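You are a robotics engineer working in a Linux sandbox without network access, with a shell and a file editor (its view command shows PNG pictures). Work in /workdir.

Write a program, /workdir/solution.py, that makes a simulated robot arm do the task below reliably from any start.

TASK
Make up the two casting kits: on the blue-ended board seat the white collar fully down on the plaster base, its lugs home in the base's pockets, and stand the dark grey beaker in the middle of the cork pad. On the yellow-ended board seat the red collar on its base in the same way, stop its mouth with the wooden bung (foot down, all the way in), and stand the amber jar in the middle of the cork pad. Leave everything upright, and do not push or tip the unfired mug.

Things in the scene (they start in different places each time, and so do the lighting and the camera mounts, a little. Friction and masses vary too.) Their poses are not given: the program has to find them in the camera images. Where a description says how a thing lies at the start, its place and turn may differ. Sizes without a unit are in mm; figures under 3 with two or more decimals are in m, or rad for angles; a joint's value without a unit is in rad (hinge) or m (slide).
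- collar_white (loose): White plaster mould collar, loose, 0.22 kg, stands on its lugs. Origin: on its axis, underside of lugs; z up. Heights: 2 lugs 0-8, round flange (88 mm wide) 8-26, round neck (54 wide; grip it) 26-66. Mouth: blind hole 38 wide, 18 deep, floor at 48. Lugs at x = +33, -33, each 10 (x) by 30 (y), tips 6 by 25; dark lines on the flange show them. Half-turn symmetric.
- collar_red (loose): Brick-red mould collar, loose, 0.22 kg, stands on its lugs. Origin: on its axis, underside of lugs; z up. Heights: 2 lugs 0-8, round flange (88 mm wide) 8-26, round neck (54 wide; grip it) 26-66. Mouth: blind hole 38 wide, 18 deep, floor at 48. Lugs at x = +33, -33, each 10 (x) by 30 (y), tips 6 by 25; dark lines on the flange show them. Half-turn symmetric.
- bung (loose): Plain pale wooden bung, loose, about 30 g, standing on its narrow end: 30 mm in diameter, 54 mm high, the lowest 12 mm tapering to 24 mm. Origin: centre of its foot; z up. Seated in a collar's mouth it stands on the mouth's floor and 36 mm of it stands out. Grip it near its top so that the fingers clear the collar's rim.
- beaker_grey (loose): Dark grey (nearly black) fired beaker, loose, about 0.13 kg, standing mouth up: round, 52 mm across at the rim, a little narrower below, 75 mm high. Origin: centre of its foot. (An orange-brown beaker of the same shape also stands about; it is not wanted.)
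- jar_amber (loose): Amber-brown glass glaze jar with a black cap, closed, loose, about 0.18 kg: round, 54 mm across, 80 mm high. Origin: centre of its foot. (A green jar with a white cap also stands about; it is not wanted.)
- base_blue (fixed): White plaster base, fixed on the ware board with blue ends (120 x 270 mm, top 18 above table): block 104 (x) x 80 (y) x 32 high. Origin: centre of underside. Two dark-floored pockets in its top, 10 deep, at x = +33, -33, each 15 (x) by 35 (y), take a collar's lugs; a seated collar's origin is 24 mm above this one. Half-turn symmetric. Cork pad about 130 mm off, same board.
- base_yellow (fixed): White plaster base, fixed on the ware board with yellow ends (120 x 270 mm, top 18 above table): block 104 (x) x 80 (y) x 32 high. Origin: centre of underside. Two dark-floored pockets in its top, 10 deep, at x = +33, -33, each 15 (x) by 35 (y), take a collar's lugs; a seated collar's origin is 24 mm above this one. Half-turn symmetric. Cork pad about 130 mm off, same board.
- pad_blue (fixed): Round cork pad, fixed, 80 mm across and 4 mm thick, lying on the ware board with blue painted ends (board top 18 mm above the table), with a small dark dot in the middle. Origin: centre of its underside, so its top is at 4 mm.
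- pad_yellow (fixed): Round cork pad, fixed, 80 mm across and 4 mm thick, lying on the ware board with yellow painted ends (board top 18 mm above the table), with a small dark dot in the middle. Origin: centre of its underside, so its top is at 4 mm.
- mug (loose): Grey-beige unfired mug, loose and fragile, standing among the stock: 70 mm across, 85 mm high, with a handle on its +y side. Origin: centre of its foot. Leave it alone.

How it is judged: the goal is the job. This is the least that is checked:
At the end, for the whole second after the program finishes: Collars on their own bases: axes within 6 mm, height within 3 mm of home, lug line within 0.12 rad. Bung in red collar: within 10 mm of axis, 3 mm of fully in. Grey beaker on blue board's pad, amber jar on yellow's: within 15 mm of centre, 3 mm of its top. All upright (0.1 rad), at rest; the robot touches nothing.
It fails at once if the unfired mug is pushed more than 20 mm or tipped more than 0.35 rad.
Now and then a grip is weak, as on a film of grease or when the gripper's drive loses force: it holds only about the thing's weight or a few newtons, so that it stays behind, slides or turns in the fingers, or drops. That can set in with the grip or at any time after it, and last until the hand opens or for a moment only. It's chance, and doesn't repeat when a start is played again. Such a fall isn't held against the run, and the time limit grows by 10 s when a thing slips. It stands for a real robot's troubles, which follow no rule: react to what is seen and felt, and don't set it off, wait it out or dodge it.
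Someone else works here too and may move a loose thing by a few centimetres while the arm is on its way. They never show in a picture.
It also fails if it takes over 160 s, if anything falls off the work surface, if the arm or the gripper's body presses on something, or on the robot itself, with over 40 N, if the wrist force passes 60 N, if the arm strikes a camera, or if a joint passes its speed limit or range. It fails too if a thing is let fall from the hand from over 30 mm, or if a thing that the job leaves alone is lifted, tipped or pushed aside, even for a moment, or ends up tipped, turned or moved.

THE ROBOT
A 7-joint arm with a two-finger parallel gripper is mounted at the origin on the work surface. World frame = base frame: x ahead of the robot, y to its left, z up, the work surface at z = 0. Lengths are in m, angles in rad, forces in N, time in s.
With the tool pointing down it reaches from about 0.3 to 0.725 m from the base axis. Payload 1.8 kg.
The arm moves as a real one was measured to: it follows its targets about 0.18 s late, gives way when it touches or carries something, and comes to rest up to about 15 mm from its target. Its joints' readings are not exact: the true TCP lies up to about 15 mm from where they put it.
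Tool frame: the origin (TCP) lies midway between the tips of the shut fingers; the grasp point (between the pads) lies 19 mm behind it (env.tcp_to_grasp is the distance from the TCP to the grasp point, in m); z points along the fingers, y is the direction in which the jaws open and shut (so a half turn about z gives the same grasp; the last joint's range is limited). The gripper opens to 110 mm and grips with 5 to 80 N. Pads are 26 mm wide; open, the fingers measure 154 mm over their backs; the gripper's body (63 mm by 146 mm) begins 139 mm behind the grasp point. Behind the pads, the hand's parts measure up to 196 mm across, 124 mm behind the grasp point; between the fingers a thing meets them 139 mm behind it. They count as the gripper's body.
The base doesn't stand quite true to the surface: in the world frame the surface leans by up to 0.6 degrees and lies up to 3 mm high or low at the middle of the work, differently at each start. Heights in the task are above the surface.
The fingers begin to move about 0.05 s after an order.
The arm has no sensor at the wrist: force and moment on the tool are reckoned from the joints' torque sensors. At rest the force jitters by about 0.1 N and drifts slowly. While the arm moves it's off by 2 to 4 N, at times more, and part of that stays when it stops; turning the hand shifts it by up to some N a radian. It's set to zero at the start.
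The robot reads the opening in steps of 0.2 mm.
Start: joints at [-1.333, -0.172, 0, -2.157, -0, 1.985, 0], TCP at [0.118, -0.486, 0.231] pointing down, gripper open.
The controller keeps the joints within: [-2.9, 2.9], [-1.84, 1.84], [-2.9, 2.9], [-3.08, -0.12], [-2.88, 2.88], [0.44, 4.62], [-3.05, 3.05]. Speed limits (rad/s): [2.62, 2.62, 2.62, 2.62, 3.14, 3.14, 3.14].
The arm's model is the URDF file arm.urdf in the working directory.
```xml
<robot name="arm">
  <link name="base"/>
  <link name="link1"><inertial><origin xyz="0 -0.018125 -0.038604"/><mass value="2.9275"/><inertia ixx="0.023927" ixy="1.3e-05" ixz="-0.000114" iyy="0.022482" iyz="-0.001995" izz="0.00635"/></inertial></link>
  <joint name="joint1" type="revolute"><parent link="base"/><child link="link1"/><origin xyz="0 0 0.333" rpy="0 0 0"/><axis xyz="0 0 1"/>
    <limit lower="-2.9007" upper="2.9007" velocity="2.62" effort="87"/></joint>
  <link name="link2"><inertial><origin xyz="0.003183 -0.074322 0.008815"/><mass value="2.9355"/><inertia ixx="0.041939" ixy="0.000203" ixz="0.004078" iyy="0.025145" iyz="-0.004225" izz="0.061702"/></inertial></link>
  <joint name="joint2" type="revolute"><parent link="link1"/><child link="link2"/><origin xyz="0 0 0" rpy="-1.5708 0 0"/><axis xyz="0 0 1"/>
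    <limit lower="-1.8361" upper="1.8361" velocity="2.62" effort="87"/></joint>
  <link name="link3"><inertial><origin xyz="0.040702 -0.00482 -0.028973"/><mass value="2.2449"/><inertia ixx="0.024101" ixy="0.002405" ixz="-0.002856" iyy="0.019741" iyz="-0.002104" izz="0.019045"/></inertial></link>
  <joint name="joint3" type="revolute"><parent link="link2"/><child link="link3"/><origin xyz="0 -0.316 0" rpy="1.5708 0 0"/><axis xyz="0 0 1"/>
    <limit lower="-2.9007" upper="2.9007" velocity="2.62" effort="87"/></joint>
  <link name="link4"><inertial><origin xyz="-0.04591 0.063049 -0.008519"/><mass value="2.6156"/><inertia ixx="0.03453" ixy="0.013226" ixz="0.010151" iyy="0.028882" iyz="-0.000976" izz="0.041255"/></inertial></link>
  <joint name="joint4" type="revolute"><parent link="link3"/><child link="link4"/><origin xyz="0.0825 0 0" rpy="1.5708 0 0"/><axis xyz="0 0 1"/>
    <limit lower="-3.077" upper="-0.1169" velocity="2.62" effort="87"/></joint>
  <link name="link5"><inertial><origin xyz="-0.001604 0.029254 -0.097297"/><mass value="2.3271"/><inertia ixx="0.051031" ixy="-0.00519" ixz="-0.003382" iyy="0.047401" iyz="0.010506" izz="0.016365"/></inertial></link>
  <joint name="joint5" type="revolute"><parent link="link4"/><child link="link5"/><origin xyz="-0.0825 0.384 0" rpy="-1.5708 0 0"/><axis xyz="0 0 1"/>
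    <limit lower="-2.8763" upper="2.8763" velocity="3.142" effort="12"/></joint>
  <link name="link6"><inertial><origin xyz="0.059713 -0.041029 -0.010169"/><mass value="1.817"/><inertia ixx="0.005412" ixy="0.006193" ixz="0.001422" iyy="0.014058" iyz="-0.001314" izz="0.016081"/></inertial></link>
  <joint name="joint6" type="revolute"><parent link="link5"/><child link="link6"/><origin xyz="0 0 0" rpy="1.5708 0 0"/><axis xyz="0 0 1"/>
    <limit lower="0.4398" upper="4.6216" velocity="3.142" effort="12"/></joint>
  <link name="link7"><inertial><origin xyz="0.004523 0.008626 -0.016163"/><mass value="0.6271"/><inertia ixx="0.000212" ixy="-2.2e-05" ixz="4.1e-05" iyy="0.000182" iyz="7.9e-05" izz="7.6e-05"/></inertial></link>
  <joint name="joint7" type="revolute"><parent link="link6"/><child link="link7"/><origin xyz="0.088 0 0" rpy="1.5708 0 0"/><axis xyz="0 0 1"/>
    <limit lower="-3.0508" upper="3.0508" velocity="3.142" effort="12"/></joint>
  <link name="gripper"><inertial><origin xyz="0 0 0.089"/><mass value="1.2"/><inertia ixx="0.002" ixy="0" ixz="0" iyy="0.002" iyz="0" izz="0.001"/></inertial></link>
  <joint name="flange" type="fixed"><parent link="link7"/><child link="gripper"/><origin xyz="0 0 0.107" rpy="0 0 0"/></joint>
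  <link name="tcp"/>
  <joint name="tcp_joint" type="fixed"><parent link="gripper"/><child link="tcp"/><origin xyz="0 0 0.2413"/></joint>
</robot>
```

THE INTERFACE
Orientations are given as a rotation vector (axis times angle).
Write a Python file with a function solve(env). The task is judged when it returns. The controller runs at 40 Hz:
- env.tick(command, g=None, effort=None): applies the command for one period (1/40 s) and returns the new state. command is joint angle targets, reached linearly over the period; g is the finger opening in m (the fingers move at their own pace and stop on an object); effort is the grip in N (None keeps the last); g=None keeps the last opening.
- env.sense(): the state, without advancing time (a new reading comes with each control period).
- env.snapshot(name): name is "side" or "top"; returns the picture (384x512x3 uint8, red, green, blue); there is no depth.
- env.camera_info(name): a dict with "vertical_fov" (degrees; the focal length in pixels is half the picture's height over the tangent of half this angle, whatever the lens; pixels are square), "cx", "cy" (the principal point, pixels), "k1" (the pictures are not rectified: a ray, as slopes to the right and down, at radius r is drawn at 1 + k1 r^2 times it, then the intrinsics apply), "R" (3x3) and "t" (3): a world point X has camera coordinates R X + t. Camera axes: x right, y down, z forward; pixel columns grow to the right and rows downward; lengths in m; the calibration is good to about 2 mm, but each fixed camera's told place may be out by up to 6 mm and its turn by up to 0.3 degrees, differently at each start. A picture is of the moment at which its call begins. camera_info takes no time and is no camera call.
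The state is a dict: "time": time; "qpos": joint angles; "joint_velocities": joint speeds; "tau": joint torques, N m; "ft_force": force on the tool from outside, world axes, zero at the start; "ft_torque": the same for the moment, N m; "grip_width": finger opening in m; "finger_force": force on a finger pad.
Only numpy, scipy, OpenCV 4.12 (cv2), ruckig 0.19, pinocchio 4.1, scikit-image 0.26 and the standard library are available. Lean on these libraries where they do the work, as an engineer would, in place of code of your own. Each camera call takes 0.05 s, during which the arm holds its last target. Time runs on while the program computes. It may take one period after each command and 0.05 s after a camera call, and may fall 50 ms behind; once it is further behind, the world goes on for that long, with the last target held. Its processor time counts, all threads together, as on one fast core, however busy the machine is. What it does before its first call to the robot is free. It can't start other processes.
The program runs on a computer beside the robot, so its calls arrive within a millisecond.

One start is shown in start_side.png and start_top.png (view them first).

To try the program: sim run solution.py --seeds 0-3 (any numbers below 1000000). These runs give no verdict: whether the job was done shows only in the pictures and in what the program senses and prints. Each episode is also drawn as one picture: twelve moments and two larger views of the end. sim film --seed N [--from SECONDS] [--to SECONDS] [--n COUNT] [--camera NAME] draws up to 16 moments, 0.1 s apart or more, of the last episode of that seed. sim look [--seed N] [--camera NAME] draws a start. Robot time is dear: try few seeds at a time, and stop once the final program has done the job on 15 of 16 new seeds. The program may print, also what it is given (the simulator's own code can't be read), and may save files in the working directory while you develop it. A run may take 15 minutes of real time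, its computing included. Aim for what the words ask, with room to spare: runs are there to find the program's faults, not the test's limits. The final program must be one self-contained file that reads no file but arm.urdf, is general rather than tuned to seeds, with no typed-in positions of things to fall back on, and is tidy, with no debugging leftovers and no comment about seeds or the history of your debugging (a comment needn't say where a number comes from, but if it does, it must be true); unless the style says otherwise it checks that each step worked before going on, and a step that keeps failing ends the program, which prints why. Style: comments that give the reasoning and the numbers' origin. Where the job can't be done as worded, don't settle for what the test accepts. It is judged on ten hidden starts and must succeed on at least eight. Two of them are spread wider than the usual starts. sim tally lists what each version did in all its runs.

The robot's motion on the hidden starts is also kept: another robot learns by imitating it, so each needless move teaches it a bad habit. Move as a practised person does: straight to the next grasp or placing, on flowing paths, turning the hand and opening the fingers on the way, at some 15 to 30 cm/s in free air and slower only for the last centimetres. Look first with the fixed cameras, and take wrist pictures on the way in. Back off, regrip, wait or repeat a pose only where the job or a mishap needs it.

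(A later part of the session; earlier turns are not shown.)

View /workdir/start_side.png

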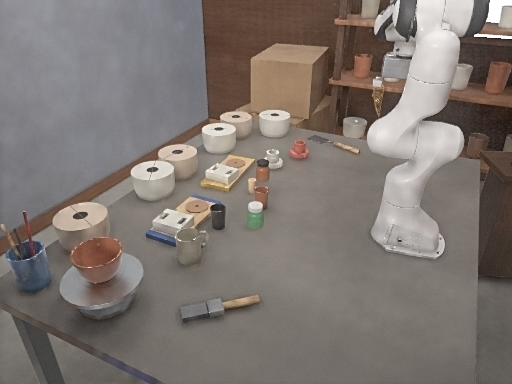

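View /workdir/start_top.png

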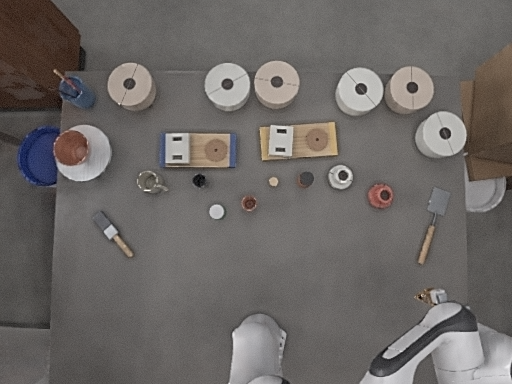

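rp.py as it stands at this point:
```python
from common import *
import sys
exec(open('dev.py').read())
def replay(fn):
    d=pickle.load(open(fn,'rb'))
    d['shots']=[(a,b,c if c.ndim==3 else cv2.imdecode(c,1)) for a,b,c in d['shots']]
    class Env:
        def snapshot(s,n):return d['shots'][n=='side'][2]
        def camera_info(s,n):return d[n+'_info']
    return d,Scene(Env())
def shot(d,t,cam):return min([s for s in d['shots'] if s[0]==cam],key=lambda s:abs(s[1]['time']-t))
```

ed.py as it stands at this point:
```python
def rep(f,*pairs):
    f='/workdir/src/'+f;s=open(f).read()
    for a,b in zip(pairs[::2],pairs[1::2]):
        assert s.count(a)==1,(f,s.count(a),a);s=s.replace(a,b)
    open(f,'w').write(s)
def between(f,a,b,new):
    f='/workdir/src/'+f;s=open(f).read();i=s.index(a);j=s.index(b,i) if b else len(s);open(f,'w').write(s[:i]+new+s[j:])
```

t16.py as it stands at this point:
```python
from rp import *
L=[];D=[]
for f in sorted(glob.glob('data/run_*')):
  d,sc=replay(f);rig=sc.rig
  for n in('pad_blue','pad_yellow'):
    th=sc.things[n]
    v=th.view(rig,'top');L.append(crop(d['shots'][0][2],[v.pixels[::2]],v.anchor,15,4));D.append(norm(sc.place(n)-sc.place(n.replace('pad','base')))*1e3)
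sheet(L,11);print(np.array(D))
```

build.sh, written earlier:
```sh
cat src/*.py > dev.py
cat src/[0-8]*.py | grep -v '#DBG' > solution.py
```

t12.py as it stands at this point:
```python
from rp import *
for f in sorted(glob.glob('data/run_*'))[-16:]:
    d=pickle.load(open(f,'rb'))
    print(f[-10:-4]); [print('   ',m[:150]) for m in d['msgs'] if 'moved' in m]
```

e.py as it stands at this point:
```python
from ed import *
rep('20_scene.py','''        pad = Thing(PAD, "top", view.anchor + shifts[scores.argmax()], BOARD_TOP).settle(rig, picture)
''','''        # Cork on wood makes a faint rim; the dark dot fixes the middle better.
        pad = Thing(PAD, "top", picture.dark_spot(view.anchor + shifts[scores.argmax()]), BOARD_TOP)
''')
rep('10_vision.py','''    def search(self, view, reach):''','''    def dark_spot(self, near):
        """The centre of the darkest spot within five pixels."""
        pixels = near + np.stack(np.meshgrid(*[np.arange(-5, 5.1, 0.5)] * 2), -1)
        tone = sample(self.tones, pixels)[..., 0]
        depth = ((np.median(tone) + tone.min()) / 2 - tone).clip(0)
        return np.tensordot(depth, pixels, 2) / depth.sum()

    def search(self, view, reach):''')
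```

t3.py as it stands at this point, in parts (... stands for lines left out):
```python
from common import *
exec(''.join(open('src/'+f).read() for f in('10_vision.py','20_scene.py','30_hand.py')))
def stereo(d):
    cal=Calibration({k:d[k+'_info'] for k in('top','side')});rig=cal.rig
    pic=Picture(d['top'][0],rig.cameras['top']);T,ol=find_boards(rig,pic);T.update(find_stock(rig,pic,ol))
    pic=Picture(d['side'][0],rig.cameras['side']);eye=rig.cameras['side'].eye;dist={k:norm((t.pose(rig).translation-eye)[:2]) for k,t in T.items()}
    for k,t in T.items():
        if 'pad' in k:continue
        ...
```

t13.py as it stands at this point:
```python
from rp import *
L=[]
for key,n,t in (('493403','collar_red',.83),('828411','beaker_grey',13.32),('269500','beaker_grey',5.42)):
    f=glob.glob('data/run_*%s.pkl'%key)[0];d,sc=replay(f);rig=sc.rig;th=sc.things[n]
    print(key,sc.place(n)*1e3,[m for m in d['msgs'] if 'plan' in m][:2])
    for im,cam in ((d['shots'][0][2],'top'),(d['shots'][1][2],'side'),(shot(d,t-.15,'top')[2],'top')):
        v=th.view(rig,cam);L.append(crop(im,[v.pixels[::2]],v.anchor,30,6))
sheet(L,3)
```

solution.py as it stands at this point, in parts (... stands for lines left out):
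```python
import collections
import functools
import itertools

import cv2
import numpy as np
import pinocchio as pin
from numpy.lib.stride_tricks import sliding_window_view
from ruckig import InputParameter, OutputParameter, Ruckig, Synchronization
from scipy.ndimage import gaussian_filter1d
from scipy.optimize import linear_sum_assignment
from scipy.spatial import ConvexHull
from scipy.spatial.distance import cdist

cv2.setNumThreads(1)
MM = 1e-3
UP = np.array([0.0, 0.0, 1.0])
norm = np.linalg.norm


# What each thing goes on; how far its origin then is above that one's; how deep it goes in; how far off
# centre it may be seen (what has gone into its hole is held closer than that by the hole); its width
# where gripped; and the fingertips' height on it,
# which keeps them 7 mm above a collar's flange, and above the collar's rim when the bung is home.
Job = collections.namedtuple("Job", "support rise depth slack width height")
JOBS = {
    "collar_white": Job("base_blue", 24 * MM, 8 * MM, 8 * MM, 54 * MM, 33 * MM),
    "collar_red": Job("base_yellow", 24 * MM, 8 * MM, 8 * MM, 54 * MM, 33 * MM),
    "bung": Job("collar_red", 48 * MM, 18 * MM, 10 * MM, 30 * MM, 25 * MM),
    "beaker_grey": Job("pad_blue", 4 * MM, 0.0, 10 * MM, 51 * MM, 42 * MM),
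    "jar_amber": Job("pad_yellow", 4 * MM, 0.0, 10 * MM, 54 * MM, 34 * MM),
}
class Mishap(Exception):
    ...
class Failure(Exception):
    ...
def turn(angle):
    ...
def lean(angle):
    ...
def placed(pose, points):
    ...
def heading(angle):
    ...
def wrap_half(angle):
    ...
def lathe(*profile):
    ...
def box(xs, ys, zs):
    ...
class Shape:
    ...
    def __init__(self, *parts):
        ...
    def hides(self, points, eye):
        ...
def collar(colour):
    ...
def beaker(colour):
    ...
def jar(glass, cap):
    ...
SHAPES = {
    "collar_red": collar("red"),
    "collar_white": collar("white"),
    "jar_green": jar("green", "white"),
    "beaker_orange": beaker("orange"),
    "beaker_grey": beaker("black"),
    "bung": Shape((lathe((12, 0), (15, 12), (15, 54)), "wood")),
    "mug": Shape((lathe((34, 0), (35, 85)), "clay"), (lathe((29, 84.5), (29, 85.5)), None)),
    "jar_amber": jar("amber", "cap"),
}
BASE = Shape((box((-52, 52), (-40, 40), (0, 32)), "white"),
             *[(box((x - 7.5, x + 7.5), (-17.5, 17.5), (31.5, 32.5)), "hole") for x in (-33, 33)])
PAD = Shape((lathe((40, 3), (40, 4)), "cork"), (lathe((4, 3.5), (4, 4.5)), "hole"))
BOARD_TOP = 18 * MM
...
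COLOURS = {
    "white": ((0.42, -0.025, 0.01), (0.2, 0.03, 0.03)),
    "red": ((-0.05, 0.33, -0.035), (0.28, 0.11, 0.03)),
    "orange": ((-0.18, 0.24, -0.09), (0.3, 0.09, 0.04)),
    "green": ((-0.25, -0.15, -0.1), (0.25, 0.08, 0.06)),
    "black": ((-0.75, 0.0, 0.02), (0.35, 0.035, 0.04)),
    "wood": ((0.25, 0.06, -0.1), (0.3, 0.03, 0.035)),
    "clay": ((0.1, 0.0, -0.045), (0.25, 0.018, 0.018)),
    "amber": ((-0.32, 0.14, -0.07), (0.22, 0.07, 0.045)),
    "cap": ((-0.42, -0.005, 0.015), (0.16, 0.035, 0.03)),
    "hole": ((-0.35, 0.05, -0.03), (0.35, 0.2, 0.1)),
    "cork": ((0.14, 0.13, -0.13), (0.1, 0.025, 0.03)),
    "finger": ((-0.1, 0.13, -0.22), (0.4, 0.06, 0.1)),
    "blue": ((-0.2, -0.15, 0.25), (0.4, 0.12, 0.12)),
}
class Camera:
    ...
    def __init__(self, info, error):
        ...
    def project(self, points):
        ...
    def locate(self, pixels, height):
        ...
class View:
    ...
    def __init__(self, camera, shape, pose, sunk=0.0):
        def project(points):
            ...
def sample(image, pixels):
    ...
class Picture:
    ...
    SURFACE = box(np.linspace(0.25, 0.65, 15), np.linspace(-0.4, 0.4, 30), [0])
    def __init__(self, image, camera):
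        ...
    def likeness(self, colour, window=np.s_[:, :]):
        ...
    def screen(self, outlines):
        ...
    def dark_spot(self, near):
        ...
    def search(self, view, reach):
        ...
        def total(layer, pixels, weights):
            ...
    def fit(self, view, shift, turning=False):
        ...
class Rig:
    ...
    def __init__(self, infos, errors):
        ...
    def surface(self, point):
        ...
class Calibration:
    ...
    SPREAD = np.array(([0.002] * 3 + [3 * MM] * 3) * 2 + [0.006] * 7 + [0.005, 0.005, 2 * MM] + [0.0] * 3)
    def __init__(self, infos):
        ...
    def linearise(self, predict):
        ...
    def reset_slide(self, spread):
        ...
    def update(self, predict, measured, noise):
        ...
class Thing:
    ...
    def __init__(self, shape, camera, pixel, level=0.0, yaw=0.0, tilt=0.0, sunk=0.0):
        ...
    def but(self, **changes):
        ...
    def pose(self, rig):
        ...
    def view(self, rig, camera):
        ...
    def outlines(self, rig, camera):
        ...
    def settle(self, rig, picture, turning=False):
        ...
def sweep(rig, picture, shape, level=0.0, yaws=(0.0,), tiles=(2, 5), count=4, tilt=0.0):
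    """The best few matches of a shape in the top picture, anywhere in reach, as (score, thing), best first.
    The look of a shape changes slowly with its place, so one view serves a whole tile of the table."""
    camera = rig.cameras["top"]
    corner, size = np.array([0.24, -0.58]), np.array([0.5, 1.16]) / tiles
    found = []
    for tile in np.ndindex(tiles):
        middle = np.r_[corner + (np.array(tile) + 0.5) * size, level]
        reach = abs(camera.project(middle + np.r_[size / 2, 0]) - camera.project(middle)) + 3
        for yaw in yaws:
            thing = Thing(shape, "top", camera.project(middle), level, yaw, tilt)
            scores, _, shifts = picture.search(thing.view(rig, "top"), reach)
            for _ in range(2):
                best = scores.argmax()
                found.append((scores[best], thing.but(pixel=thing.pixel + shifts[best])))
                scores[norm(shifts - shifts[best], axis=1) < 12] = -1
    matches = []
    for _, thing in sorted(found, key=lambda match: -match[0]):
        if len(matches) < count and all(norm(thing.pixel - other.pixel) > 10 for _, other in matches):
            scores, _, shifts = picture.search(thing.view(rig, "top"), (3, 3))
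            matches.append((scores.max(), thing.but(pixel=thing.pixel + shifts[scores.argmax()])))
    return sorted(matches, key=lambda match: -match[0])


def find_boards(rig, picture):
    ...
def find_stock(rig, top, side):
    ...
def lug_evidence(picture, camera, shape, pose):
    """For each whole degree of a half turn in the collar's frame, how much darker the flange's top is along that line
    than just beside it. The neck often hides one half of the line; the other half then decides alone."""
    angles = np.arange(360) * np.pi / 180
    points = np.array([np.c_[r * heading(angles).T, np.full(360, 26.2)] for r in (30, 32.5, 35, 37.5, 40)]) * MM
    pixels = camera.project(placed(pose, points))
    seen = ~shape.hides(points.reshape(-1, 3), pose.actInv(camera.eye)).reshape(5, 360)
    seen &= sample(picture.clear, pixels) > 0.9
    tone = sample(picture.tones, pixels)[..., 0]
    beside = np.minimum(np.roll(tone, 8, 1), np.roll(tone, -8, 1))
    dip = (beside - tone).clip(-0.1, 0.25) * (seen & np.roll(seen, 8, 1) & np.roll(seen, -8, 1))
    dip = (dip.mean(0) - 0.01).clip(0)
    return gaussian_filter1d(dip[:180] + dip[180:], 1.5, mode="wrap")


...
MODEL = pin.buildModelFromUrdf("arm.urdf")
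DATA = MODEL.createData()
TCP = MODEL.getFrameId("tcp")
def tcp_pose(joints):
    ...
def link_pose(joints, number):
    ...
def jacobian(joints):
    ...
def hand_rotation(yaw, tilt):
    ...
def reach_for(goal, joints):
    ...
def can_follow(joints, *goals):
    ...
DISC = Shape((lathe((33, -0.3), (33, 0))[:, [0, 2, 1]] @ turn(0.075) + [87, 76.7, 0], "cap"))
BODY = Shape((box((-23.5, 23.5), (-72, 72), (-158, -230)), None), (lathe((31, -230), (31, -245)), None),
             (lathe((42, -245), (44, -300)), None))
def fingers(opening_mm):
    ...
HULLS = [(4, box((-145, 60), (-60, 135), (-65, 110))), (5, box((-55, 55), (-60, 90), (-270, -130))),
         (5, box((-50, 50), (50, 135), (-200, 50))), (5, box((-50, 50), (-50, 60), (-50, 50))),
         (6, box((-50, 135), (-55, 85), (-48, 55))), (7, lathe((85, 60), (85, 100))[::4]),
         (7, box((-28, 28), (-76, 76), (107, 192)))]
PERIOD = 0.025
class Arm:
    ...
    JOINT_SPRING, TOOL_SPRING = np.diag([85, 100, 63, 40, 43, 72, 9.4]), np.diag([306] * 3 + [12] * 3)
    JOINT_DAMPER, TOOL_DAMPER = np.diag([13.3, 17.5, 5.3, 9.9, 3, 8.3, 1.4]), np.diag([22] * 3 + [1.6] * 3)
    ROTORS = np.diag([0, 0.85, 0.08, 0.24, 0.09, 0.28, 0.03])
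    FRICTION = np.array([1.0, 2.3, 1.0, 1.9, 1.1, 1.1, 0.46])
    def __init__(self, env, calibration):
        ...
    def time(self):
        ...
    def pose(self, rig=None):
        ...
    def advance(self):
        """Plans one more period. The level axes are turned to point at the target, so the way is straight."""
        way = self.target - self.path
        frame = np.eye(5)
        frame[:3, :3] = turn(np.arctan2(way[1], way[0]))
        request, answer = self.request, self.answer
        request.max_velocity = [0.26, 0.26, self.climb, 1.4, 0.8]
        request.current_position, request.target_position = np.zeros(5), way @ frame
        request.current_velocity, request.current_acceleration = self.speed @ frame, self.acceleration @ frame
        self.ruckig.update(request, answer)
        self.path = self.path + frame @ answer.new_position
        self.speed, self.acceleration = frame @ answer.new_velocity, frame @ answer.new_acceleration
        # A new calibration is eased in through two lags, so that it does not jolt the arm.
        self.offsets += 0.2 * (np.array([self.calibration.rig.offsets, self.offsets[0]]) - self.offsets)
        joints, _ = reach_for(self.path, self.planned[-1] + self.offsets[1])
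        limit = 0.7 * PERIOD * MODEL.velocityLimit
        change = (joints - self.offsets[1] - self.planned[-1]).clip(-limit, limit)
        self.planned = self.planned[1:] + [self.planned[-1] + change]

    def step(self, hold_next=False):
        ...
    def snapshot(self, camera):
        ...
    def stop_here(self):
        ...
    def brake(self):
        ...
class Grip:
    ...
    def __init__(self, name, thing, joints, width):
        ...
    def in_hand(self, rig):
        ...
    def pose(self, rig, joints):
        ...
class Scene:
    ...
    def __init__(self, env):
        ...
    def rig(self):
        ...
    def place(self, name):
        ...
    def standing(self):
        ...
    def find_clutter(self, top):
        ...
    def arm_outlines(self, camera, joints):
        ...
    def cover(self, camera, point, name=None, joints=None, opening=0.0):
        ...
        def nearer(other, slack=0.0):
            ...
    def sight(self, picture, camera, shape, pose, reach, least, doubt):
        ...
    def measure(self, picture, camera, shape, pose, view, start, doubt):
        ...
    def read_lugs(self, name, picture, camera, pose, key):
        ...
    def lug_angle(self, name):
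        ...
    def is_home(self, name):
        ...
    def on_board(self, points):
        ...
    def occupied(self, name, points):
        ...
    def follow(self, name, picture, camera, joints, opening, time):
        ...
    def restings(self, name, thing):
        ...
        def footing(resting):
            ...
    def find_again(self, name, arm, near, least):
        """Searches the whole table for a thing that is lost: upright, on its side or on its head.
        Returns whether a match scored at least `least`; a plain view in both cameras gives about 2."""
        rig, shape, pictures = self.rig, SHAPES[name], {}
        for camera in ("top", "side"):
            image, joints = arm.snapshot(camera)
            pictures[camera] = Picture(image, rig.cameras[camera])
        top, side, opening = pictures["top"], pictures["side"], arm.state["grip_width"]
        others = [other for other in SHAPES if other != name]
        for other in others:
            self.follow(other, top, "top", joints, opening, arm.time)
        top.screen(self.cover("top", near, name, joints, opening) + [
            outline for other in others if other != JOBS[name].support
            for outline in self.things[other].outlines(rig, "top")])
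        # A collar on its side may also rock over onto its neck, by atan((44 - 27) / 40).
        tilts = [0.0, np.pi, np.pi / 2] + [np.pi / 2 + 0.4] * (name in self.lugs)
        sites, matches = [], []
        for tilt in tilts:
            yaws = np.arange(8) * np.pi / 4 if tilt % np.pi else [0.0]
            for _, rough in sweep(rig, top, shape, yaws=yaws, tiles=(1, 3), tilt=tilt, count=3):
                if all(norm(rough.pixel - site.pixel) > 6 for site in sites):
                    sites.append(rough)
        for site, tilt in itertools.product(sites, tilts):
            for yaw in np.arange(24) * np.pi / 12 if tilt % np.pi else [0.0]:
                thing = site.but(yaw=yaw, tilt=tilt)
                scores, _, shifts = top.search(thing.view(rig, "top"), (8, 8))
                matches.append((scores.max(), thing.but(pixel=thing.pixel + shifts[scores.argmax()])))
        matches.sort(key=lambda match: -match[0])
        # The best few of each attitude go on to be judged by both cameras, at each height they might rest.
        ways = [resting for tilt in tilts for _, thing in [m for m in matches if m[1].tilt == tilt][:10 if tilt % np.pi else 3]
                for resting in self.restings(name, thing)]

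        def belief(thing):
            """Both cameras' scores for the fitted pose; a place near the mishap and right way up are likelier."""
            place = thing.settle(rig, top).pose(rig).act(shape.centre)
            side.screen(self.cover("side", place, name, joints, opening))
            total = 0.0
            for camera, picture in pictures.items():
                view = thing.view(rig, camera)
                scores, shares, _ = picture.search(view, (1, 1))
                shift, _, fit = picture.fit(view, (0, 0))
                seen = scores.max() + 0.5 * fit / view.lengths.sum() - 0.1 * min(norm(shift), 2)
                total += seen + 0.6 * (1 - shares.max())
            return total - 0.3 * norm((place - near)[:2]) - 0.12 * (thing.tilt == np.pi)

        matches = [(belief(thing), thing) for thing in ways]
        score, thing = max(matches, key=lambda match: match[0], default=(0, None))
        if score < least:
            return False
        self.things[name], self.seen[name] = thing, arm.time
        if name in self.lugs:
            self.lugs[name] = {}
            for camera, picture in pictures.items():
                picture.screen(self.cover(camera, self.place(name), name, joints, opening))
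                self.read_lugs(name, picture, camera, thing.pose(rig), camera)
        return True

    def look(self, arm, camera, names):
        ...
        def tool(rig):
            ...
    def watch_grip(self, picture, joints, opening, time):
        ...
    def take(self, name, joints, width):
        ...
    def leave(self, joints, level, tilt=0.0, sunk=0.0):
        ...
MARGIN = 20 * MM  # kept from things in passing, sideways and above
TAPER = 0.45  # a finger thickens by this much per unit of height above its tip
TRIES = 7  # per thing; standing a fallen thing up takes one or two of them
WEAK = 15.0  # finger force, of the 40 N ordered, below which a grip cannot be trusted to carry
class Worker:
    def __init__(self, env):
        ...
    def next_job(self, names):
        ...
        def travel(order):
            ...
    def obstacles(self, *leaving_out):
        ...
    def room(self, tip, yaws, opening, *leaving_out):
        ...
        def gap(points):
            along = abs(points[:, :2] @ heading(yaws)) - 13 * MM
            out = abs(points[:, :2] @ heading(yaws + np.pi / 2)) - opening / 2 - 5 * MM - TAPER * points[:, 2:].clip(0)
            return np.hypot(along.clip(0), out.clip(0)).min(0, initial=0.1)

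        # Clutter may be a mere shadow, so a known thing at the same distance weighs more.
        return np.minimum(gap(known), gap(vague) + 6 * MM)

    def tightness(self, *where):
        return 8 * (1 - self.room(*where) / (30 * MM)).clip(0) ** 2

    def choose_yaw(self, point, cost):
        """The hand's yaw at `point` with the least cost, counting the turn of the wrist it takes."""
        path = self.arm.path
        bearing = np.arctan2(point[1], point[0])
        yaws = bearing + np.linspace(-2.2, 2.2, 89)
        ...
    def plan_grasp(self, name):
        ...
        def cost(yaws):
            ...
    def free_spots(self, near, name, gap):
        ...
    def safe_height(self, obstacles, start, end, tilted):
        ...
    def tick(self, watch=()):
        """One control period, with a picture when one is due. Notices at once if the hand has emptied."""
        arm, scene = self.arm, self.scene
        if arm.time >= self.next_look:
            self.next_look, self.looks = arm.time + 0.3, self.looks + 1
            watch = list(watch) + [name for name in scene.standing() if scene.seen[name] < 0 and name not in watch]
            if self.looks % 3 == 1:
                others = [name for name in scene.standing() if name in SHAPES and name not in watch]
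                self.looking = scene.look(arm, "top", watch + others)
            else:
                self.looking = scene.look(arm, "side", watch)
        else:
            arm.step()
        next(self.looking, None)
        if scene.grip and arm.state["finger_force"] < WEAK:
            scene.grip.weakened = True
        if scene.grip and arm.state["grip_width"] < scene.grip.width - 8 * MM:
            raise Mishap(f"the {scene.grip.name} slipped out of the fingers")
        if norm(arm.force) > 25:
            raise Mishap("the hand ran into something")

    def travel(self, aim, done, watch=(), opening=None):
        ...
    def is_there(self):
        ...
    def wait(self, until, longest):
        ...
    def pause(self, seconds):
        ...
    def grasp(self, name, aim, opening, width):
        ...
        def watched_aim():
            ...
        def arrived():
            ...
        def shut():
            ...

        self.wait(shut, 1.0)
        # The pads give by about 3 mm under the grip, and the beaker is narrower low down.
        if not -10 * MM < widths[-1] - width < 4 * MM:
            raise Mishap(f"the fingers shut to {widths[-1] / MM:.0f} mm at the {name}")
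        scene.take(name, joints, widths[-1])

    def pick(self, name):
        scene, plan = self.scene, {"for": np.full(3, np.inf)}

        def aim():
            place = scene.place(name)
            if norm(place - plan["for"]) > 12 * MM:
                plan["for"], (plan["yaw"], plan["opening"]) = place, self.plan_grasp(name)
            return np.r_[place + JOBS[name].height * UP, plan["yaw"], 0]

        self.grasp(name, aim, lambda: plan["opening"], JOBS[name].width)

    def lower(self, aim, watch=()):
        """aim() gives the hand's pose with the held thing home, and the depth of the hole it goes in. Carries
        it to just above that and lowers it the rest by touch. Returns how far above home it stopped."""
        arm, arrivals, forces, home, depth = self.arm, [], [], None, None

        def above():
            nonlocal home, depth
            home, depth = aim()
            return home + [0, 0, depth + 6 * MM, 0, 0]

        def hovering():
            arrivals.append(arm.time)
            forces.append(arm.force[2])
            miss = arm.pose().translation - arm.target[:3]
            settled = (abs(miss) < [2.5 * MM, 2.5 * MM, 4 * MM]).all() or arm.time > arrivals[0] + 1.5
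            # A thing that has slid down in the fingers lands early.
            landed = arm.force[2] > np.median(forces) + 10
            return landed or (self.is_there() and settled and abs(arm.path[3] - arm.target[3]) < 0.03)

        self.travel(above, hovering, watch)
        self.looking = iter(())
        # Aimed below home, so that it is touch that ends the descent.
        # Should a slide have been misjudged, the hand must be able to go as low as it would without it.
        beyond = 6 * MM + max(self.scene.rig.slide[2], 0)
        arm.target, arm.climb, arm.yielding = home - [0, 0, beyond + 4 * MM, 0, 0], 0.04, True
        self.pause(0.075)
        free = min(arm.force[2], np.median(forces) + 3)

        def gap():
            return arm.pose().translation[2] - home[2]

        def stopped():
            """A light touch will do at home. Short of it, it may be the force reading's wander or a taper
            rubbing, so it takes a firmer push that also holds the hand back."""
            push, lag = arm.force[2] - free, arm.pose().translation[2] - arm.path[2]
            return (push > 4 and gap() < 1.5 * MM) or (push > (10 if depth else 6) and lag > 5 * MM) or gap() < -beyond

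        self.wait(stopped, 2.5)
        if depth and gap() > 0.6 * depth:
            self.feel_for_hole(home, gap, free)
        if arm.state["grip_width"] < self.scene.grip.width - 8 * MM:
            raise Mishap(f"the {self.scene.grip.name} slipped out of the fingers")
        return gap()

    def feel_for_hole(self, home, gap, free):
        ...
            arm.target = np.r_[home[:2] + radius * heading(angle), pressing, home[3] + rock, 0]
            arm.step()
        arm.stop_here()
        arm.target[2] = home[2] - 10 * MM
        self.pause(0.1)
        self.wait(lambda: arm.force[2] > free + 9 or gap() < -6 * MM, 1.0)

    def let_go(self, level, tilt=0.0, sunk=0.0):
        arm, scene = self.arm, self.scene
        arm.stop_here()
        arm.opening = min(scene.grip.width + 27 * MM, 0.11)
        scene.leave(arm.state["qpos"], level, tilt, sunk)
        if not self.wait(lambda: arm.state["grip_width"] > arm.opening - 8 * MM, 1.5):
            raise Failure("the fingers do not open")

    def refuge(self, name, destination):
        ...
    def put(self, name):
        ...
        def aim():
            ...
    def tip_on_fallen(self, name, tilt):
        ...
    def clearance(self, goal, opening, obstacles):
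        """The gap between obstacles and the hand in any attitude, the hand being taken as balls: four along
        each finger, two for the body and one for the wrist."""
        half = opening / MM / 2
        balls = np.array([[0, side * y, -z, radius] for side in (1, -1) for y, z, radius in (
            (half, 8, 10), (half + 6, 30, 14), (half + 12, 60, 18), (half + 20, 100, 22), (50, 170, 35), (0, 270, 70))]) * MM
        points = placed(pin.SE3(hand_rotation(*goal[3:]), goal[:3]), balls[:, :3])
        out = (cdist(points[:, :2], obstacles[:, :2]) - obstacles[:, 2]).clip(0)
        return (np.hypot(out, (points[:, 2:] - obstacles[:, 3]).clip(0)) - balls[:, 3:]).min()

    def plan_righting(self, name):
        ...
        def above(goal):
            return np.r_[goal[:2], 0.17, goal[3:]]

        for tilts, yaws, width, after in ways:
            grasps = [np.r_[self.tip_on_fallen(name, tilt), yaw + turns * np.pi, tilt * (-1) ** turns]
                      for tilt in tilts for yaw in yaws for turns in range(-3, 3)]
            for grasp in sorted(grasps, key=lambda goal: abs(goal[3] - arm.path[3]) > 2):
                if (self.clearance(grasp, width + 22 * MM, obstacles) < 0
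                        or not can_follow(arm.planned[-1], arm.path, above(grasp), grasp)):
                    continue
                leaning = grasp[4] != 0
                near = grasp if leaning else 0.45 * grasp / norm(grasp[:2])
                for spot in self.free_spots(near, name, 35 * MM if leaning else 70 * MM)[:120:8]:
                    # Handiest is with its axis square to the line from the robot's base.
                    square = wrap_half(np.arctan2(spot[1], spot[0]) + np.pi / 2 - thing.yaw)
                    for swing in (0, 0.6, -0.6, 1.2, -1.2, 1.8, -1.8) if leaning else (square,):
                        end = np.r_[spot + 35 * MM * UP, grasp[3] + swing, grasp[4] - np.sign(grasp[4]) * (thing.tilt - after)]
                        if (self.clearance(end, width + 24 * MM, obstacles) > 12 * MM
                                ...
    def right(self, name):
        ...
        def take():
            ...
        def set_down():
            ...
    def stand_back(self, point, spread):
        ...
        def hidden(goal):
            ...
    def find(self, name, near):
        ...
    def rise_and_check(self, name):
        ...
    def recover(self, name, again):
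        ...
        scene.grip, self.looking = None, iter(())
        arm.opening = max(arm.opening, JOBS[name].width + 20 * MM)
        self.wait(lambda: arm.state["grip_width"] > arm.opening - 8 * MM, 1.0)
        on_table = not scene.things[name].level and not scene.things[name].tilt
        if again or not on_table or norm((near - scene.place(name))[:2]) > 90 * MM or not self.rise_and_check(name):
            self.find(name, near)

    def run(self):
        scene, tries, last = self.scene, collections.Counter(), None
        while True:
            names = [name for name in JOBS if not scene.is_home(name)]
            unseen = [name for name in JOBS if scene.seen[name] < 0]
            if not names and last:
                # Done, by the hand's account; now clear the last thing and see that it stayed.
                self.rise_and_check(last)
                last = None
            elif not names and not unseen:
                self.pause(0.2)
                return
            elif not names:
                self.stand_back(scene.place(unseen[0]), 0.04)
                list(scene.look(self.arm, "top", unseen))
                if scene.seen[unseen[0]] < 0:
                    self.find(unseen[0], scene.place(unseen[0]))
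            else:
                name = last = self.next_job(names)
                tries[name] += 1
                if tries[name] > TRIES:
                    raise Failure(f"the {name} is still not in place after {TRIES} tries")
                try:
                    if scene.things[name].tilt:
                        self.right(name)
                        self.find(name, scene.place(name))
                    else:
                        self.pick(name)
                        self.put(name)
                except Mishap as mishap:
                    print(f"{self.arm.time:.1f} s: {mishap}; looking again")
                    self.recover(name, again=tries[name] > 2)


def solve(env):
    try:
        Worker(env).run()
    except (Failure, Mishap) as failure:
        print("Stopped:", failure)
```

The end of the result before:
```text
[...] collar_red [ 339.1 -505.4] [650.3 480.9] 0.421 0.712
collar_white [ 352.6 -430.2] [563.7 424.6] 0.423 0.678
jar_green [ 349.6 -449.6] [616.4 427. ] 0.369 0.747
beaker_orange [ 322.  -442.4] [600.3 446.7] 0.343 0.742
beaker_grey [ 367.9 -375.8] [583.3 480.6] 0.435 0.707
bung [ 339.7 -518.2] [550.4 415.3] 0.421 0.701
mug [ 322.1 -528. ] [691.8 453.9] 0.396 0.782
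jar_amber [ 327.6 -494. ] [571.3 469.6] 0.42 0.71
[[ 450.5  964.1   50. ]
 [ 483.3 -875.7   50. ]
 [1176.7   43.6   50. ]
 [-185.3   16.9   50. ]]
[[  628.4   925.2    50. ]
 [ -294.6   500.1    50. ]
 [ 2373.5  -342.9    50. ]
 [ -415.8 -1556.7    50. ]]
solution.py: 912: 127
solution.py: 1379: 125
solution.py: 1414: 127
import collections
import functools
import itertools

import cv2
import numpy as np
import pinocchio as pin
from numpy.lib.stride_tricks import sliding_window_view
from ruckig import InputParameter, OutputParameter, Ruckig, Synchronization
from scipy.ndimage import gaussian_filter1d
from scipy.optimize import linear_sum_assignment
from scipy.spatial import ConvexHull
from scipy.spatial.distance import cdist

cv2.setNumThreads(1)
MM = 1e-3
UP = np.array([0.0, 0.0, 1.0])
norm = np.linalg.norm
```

```bash
cd /workdir && cat > t18.py <<'E'
from rp import *
L=[]
for f in sorted(glob.glob('data/run_*'))[-4:]:
  d,sc=replay(f);im=d['shots'][0][2].copy();c=sc.rig.cameras['top']
  for (x0,x1,y),col in(((.24,.74,.58),(0,255,0)),((.2,.8,.66),(255,0,0))):
    p=c.project(np.array([[x0,-y,0],[x0,y,0],[x1,y,0],[x1,-y,0.]]));cv2.polylines(im,[p.astype(np.int32)],True,col)
  L.append(cv2.resize(im,None,fx=1.5,fy=1.5))
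sheet(L,2)
E
python3 t18.py
```

View /workdir/a.png

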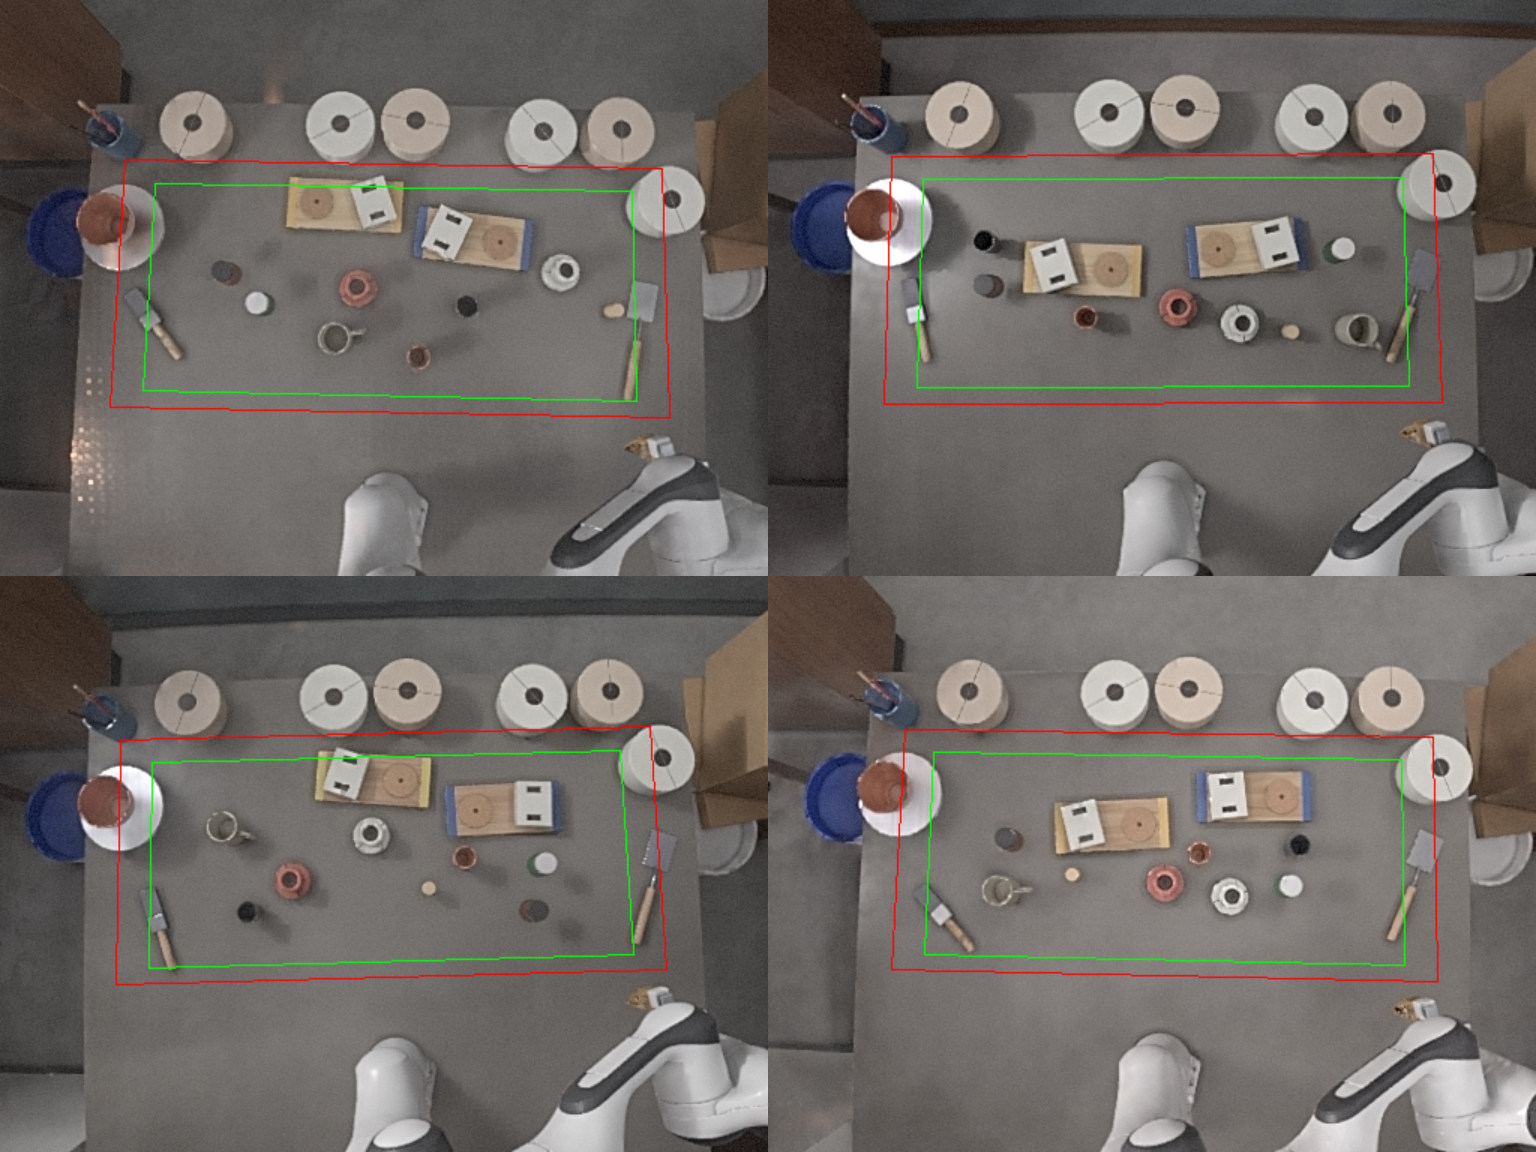

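```bash
cd /workdir && cat > t19.py <<'E'
from rp import *
P={}
for f in sorted(glob.glob('data/run_*')):
  d,sc=replay(f);P[f]={n:sc.place(n) for n in sc.things}
if sys.argv[1]=='w':pickle.dump(P,open('data/ref.pk','wb'))
else:
  R=pickle.load(open('data/ref.pk','rb'))
  print(sorted([(round(norm(P[f][n]-R[f][n])*1e3,1),f[-10:-4],n) for f in R for n in R[f]])[-8:])
E
python3 t19.py w; cat > e.py <<'E'
from ed import *
rep('10_vision.py','''import collections
''','''"""Makes up two casting kits with a 7-joint arm, two fixed cameras and the joints' torque sensors.

Things are found by matching their known shapes, edges and colours, in both pictures. The cameras, the
joint readings and the work surface are each out by more than the holes' play, so pictures of the hand,
taken on the move, keep refining one calibration of them all. The same pictures follow the loose things
and the thing in the hand. Each thing is carried in one arc and lowered its last centimetre by touch.

Match scores are about 0.8 for a thing in plain view and below 0.3 for bare table; the thresholds on them
were chosen from recorded pictures. Force thresholds stand above the 2 to 4 N by which the reading is off
in motion, and well below the task's limits of 40 and 60 N.
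"""
import collections
''')
between('10_vision.py','''

# What each thing goes on;''','Job = collections','''
# support: what the thing goes on.
# rise:    how far its origin then is above the support's, and
# depth:   how deep it goes into a hole, both from the task's sizes.
# slack:   how far off centre it may seem and still count as home. The hole holds a collar or the bung
#          closer than the cameras can tell.
# width:   across the thing where it is gripped.
# height:  of the fingertips on it: 7 mm above a collar's flange, 7 mm above the collar's rim when the bung
#          is home, and with the pads above the centre of mass of the beaker and on the glass of the jar.
''')
rep('20_scene.py','np.array([0.24, -0.58]), np.array([0.5, 1.16]) / tiles','np.array([0.22, -0.61]), np.array([0.54, 1.22]) / tiles')
rep('20_scene.py','''    """For each whole degree of a half turn in the collar's frame, how much darker the flange's top is along that line
    than just beside it. The neck often hides one half of the line; the other half then decides alone."""''','''    """For each whole degree of a half turn in the collar's frame, how much darker the flange's top is along
    that line than just beside it. The neck often hides one half of the line; the other half then decides."""''')
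rep('40_watch.py','''        ways = [resting for tilt in tilts for _, thing in [m for m in matches if m[1].tilt == tilt][:10 if tilt % np.pi else 3]
                for resting in self.restings(name, thing)]
''','''        ways = []
        for tilt in tilts:
            for thing in [thing for _, thing in matches if thing.tilt == tilt][:10 if tilt % np.pi else 3]:
                ways += self.restings(name, thing)
''')
rep('50_job.py','''        balls = np.array([[0, side * y, -z, radius] for side in (1, -1) for y, z, radius in (
            (half, 8, 10), (half + 6, 30, 14), (half + 12, 60, 18), (half + 20, 100, 22), (50, 170, 35), (0, 270, 70))]) * MM
''','''        one_side = ((half, 8, 10), (half + 6, 30, 14), (half + 12, 60, 18), (half + 20, 100, 22),
                    (50, 170, 35), (0, 270, 70))
        balls = np.array([[0, side * y, -z, radius] for side in (1, -1) for y, z, radius in one_side]) * MM
''')
rep('50_job.py','''                    for swing in (0, 0.6, -0.6, 1.2, -1.2, 1.8, -1.8) if leaning else (square,):
                        end = np.r_[spot + 35 * MM * UP, grasp[3] + swing, grasp[4] - np.sign(grasp[4]) * (thing.tilt - after)]
''','''                    end_tilt = grasp[4] - np.sign(grasp[4]) * (thing.tilt - after)
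                    for swing in (0, 0.6, -0.6, 1.2, -1.2, 1.8, -1.8) if leaning else (square,):
                        end = np.r_[spot + 35 * MM * UP, grasp[3] + swing, end_tilt]
''')
rep('50_job.py','''        # Aimed below home, so that it is touch that ends the descent.
        # Should a slide have been misjudged, the hand must be able to go as low as it would without it.
''','''        # Aimed below home, so that touch ends the descent; and in case a slide in the fingers has been
        # misjudged, as low as the hand would go without it.
''')
rep('50_job.py','''        """One control period, with a picture when one is due. Notices at once if the hand has emptied."""
''','''        """One control period, with a picture every 0.3 s: two from the side, which sees under the hand, then
        one from above. Notices at once if the hand has emptied or has met something."""
''')
rep('50_job.py','''    def pick(self, name):
''','''    def pick(self, name):
        """Grasps a standing thing, planning afresh if it is moved while the hand is on its way."""
''')
rep('50_job.py','''    def let_go(self, level, tilt=0.0, sunk=0.0):
''','''    def let_go(self, level, tilt=0.0, sunk=0.0):
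        """Opens just wide enough for the fingers to rise clear of the thing."""
''')
rep('50_job.py','''    def run(self):
''','''    def run(self):
        """Works until every thing is home and a camera has seen it there since the hand let go."""
''')
rep('50_job.py','''    def tightness(self, *where):
''','''    def tightness(self, *where):
        """A cost for `room`: nothing from 30 mm up, and enough at contact to outweigh any turn of the wrist."""
''')
rep('50_job.py','''        Worker(env).run()
    except (Failure, Mishap) as failure:
        print("Stopped:", failure)
''','''        Worker(env).run()
    except (Failure, Mishap) as failure:
        print("Stopped:", failure)
    else:
        print("Both kits are made up.")
''')
rep('30_hand.py','''        request.max_velocity = [0.26, 0.26, self.climb, 1.4, 0.8]
''','''        request.max_velocity = [0.26, 0.26, self.climb, 1.4, 0.8]  # within the 15 to 30 cm/s asked for
''')
E
python3 e.py; sh build.sh; python3 t19.py r; awk 'length>120{print FILENAME": "FNR": "length}' solution.py; sed -n 1,50p solution.py; grep -n -i -e dbg -e seed solution.py
python3 - <<'E'
import ast,collections,re
s=open('/workdir/solution.py').read();t=ast.parse(s)
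w=collections.Counter(re.findall(r'\w+',s))
for n in ast.walk(t):
    if isinstance(n,(ast.FunctionDef,ast.ClassDef)) and w[n.name]<2:print('def',n.name)
    if isinstance(n,ast.alias) and w[n.asname or n.name]<2:print('imp',n.name)
    if isinstance(n,ast.Attribute) and isinstance(n.ctx,ast.Store) and w[n.attr]<2:print('attr',n.attr)
    if isinstance(n,ast.FunctionDef):
        st={x.id for x in ast.walk(n) if isinstance(x,ast.Name) and isinstance(x.ctx,ast.Store)}|{a.arg for a in n.args.args};ld={x.id for x in ast.walk(n) if isinstance(x,ast.Name) and isinstance(x.ctx,ast.Load)}
        if st-ld-{'_','self'}:print(n.name,st-ld)
for c in re.findall(r'^    "(\w+)": \(\(',s,re.M):
    if s.count('"%s"'%c)<2:print('colour',c)
E
```

```text
[(np.float64(2.7), '664812', 'beaker_orange'), (np.float64(2.7), '919771', 'beaker_grey'), (np.float64(3.0), '588108', 'beaker_orange'), (np.float64(3.0), '919771', 'beaker_orange'), (np.float64(4.1), '549615', 'beaker_orange'), (np.float64(5.1), '970885', 'beaker_orange'), (np.float64(7.2), '404418', 'beaker_orange'), (np.float64(8.7), '951105', 'beaker_grey')]
"""Makes up two casting kits with a 7-joint arm, two fixed cameras and the joints' torque sensors.

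Things are found by matching their known shapes, edges and colours, in both pictures. The cameras, the
joint readings and the work surface are each out by more than the holes' play, so pictures of the hand,
taken on the move, keep refining one calibration of them all. The same pictures follow the loose things
and the thing in the hand. Each thing is carried in one arc and lowered its last centimetre by touch.

Match scores are about 0.8 for a thing in plain view and below 0.3 for bare table; the thresholds on them
were chosen from recorded pictures. Force thresholds stand above the 2 to 4 N by which the reading is off
in motion, and well below the task's limits of 40 and 60 N.
"""
import collections
import functools
import itertools

import cv2
import numpy as np
import pinocchio as pin
from numpy.lib.stride_tricks import sliding_window_view
from ruckig import InputParameter, OutputParameter, Ruckig, Synchronization
from scipy.ndimage import gaussian_filter1d
from scipy.optimize import linear_sum_assignment
from scipy.spatial import ConvexHull
from scipy.spatial.distance import cdist

cv2.setNumThreads(1)
MM = 1e-3
UP = np.array([0.0, 0.0, 1.0])
norm = np.linalg.norm

# support: what the thing goes on.
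# rise:    how far its origin then is above the support's, and
# depth:   how deep it goes into a hole, both from the task's sizes.
# slack:   how far off centre it may seem and still count as home. The hole holds a collar or the bung
#          closer than the cameras can tell.
# width:   across the thing where it is gripped.
# height:  of the fingertips on it: 7 mm above a collar's flange, 7 mm above the collar's rim when the bung
#          is home, and with the pads above the centre of mass of the beaker and on the glass of the jar.
Job = collections.namedtuple("Job", "support rise depth slack width height")
JOBS = {
    "collar_white": Job("base_blue", 24 * MM, 8 * MM, 8 * MM, 54 * MM, 33 * MM),
    "collar_red": Job("base_yellow", 24 * MM, 8 * MM, 8 * MM, 54 * MM, 33 * MM),
    "bung": Job("collar_red", 48 * MM, 18 * MM, 10 * MM, 30 * MM, 25 * MM),
    "beaker_grey": Job("pad_blue", 4 * MM, 0.0, 10 * MM, 51 * MM, 42 * MM),
    "jar_amber": Job("pad_yellow", 4 * MM, 0.0, 10 * MM, 54 * MM, 34 * MM),
}


class Mishap(Exception):
    """A step went wrong in a way that looking again and retrying can mend."""
watched_aim {'last_far'}
attr synchronization
attr max_velocity
attr max_jerk
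attr current_position
attr target_position
attr current_velocity
attr current_acceleration
```

```bash
cd /workdir && cat > t16.py <<'E'
from rp import *
L=[];R=pickle.load(open('data/ref.pk','rb'))
for key,n in (('951105','beaker_grey'),('919771','beaker_grey'),('404418','beaker_orange'),('970885','beaker_orange')):
    f=glob.glob('data/run_*%s.pkl'%key)[0];d,sc=replay(f);rig=sc.rig;th=sc.things[n];print(sc.place(n)*1e3,R[f][n]*1e3)
    for i,c in enumerate(('top','side')):
        v=th.view(rig,c);L.append(crop(d['shots'][i][2],[v.pixels[::2]],v.anchor,24,7))
    P=Picture(d['shots'][0][2],rig.cameras['top']);v=th.view(rig,'top');s,_,sf=P.search(v,(3,3));print(s.reshape(7,7)[2:5])
    print([(np.round(x[0],1),round(x[2],1)) for x in [P.fit(v,(k,0)) for k in range(-3,4)]])
sheet(L,4)
E
python3 t16.py
```

View /workdir/a.png

```text
[494.4 333.    0.1] [498.9 340.5   0.2]
[[0.6 0.6 0.6 0.5 0.4 0.2 0.2]
 [0.6 0.6 0.6 0.6 0.5 0.3 0.3]
 [0.4 0.5 0.6 0.6 0.4 0.3 0.4]]
[(array([-2.7, -0.3]), np.float64(31.2)), (array([-1.9, -0.4]), np.float64(31.7)), (array([-1.1, -0.2]), np.float64(35.5)), (array([-0.,  0.]), np.float64(32.8)), (array([0.1, 0. ]), np.float64(35.8)), (array([ 0.9, -0.2]), np.float64(23.6)), (array([2.9, 0. ]), np.float64(21.5))]
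[555.8 296.4  -0.8] [553.3 297.4  -0.6]
[[0.4 0.6 0.7 0.7 0.7 0.6 0.5]
 [0.5 0.7 0.9 0.9 0.8 0.6 0.5]
 [0.5 0.7 0.8 0.8 0.8 0.6 0.5]]
[(array([-2.8, -0.1]), np.float64(14.6)), (array([-0.5,  0.2]), np.float64(34.1)), (array([-0.2,  0.1]), np.float64(35.8)), (array([0., 0.]), np.float64(36.7)), (array([0.4, 0.1]), np.float64(32.6)), (array([0.6, 0.2]), np.float64(30.5)), (array([ 1.5, -0.1]), np.float64(24.7))]
[452.4 321.6  -0. ] [450.4 328.6   0.5]
[[0.4 0.4 0.5 0.5 0.4 0.2 0.2]
 [0.4 0.4 0.4 0.4 0.4 0.3 0.2]
 [0.3 0.5 0.4 0.3 0.3 0.2 0.1]]
[(array([-2.7, -0. ]), np.float64(26.5)), (array([-1.7,  0.2]), np.float64(26.2)), (array([-0.6, -0. ]), np.float64(25.9)), (array([-0.3, -0. ]), np.float64(35.1)), (array([ 0.4, -0.1]), np.float64(30.3)), (array([ 1. , -0.1]), np.float64(30.5)), (array([2.9, 0.1]), np.float64(24.7))]
[420.2 317.3  -2.1] [425.3 317.1  -2.1]
[[0.2 0.2 0.4 0.6 0.6 0.6 0.5]
 [0.2 0.3 0.5 0.5 0.5 0.6 0.5]
 [0.1 0.2 0.3 0.4 0.4 0.5 0.4]]
[(array([-3.4, -0.9]), np.float64(26.3)), (array([-1.3, -0.4]), np.float64(25.6)), (array([-0.3, -0.1]), np.float64(26.4)), (array([0.1, 0.1]), np.float64(27.9)), (array([ 0.9, -0.4]), np.float64(23.6)), (array([ 1.9, -0.5]), np.float64(33.3)), (array([ 2.8, -0.3]), np.float64(32.2))]
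```

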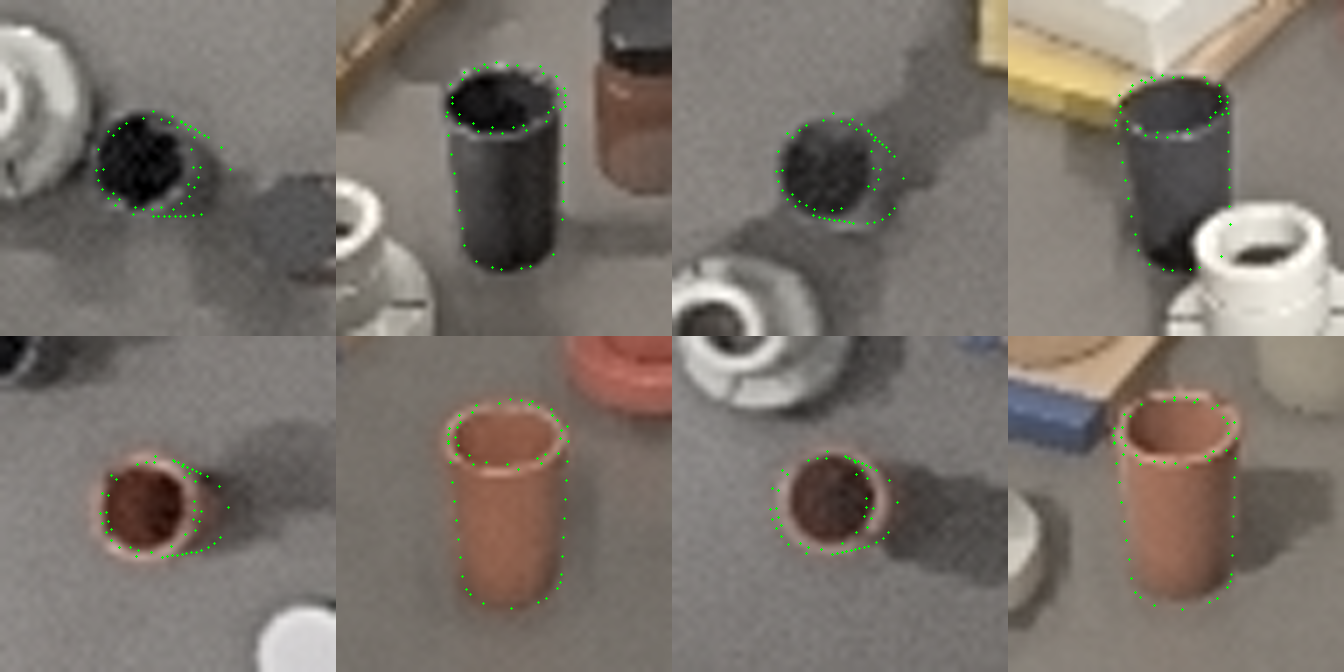

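```bash
cd /workdir && cat > t20.py <<'E'
from rp import *
runs=[]
for f in sorted(glob.glob('data/run_*')):
  d,sc=replay(f);rig=sc.rig;runs.append((sc,Picture(d['shots'][0][2],rig.cameras['top']),Picture(d['shots'][1][2],rig.cameras['side'])))
def test(tag,mk):
  out=[]
  for n,col in(('beaker_grey','black'),('beaker_orange','orange')):
    sh=mk(col);E=[]
    for sc,T,S in runs:
      rig=sc.rig;S.screen(sc.cover('side',sc.place(n),n));t0=sc.things[n];v=t0.view(rig,'side');s,shr,sf=S.search(v,(4,4))
      if shr[s.argmax()]<.8:continue
      m=v.anchor+S.fit(v,sf[s.argmax()])[0];ref=rig.cameras['side'].locate(m,t0.pose(rig).act(t0.shape.centre)[2])
      for j in((0,0),(.5,.3)):
        t=t0.but(shape=sh,pixel=t0.pixel+j);s,_,sf=T.search(t.view(rig,'top'),(4,4));t=t.but(pixel=t.pixel+sf[s.argmax()]).settle(rig,T)
        E.append(norm((t.pose(rig).translation-ref)[:2])*1e3)
    out.append(np.percentile(E,[50,80,95,100]))
  print(tag,out)
for ri in(20,21,22,23):
  for ro in(25.2,26):
    test((ri,ro),lambda c:Shape((lathe((21,0),(ro,75)),c),(lathe((ri,74.5),(ri,75.5)),c)))
E
python3 t20.py
```

```text
(20, 25.2) [array([3.1, 3.9, 4.7, 4.8]), array([1.7, 3.4, 4.9, 6.7])]
(20, 26) [array([3.2, 4.2, 5.3, 6.3]), array([1.4, 2.6, 4. , 7.6])]
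(21, 25.2) [array([2. , 3. , 3.5, 4. ]), array([1.5, 2.9, 3.7, 4.3])]
(21, 26) [array([2.1, 3.1, 3.8, 5.5]), array([1.5, 2.4, 3.2, 3.9])]
(22, 25.2) [array([1.2, 1.7, 2.2, 6.7]), array([2.6, 4. , 5.7, 6.3])]
(22, 26) [array([1.3, 1.8, 2.4, 2.6]), array([1.8, 2.8, 3.6, 6.7])]
(23, 25.2) [array([1.3, 2.3, 3.3, 4. ]), array([3.4, 4.6, 5.6, 6.3])]
(23, 26) [array([1.3, 2.1, 4.3, 7.7]), array([3. , 4.5, 5.1, 7.1])]
```

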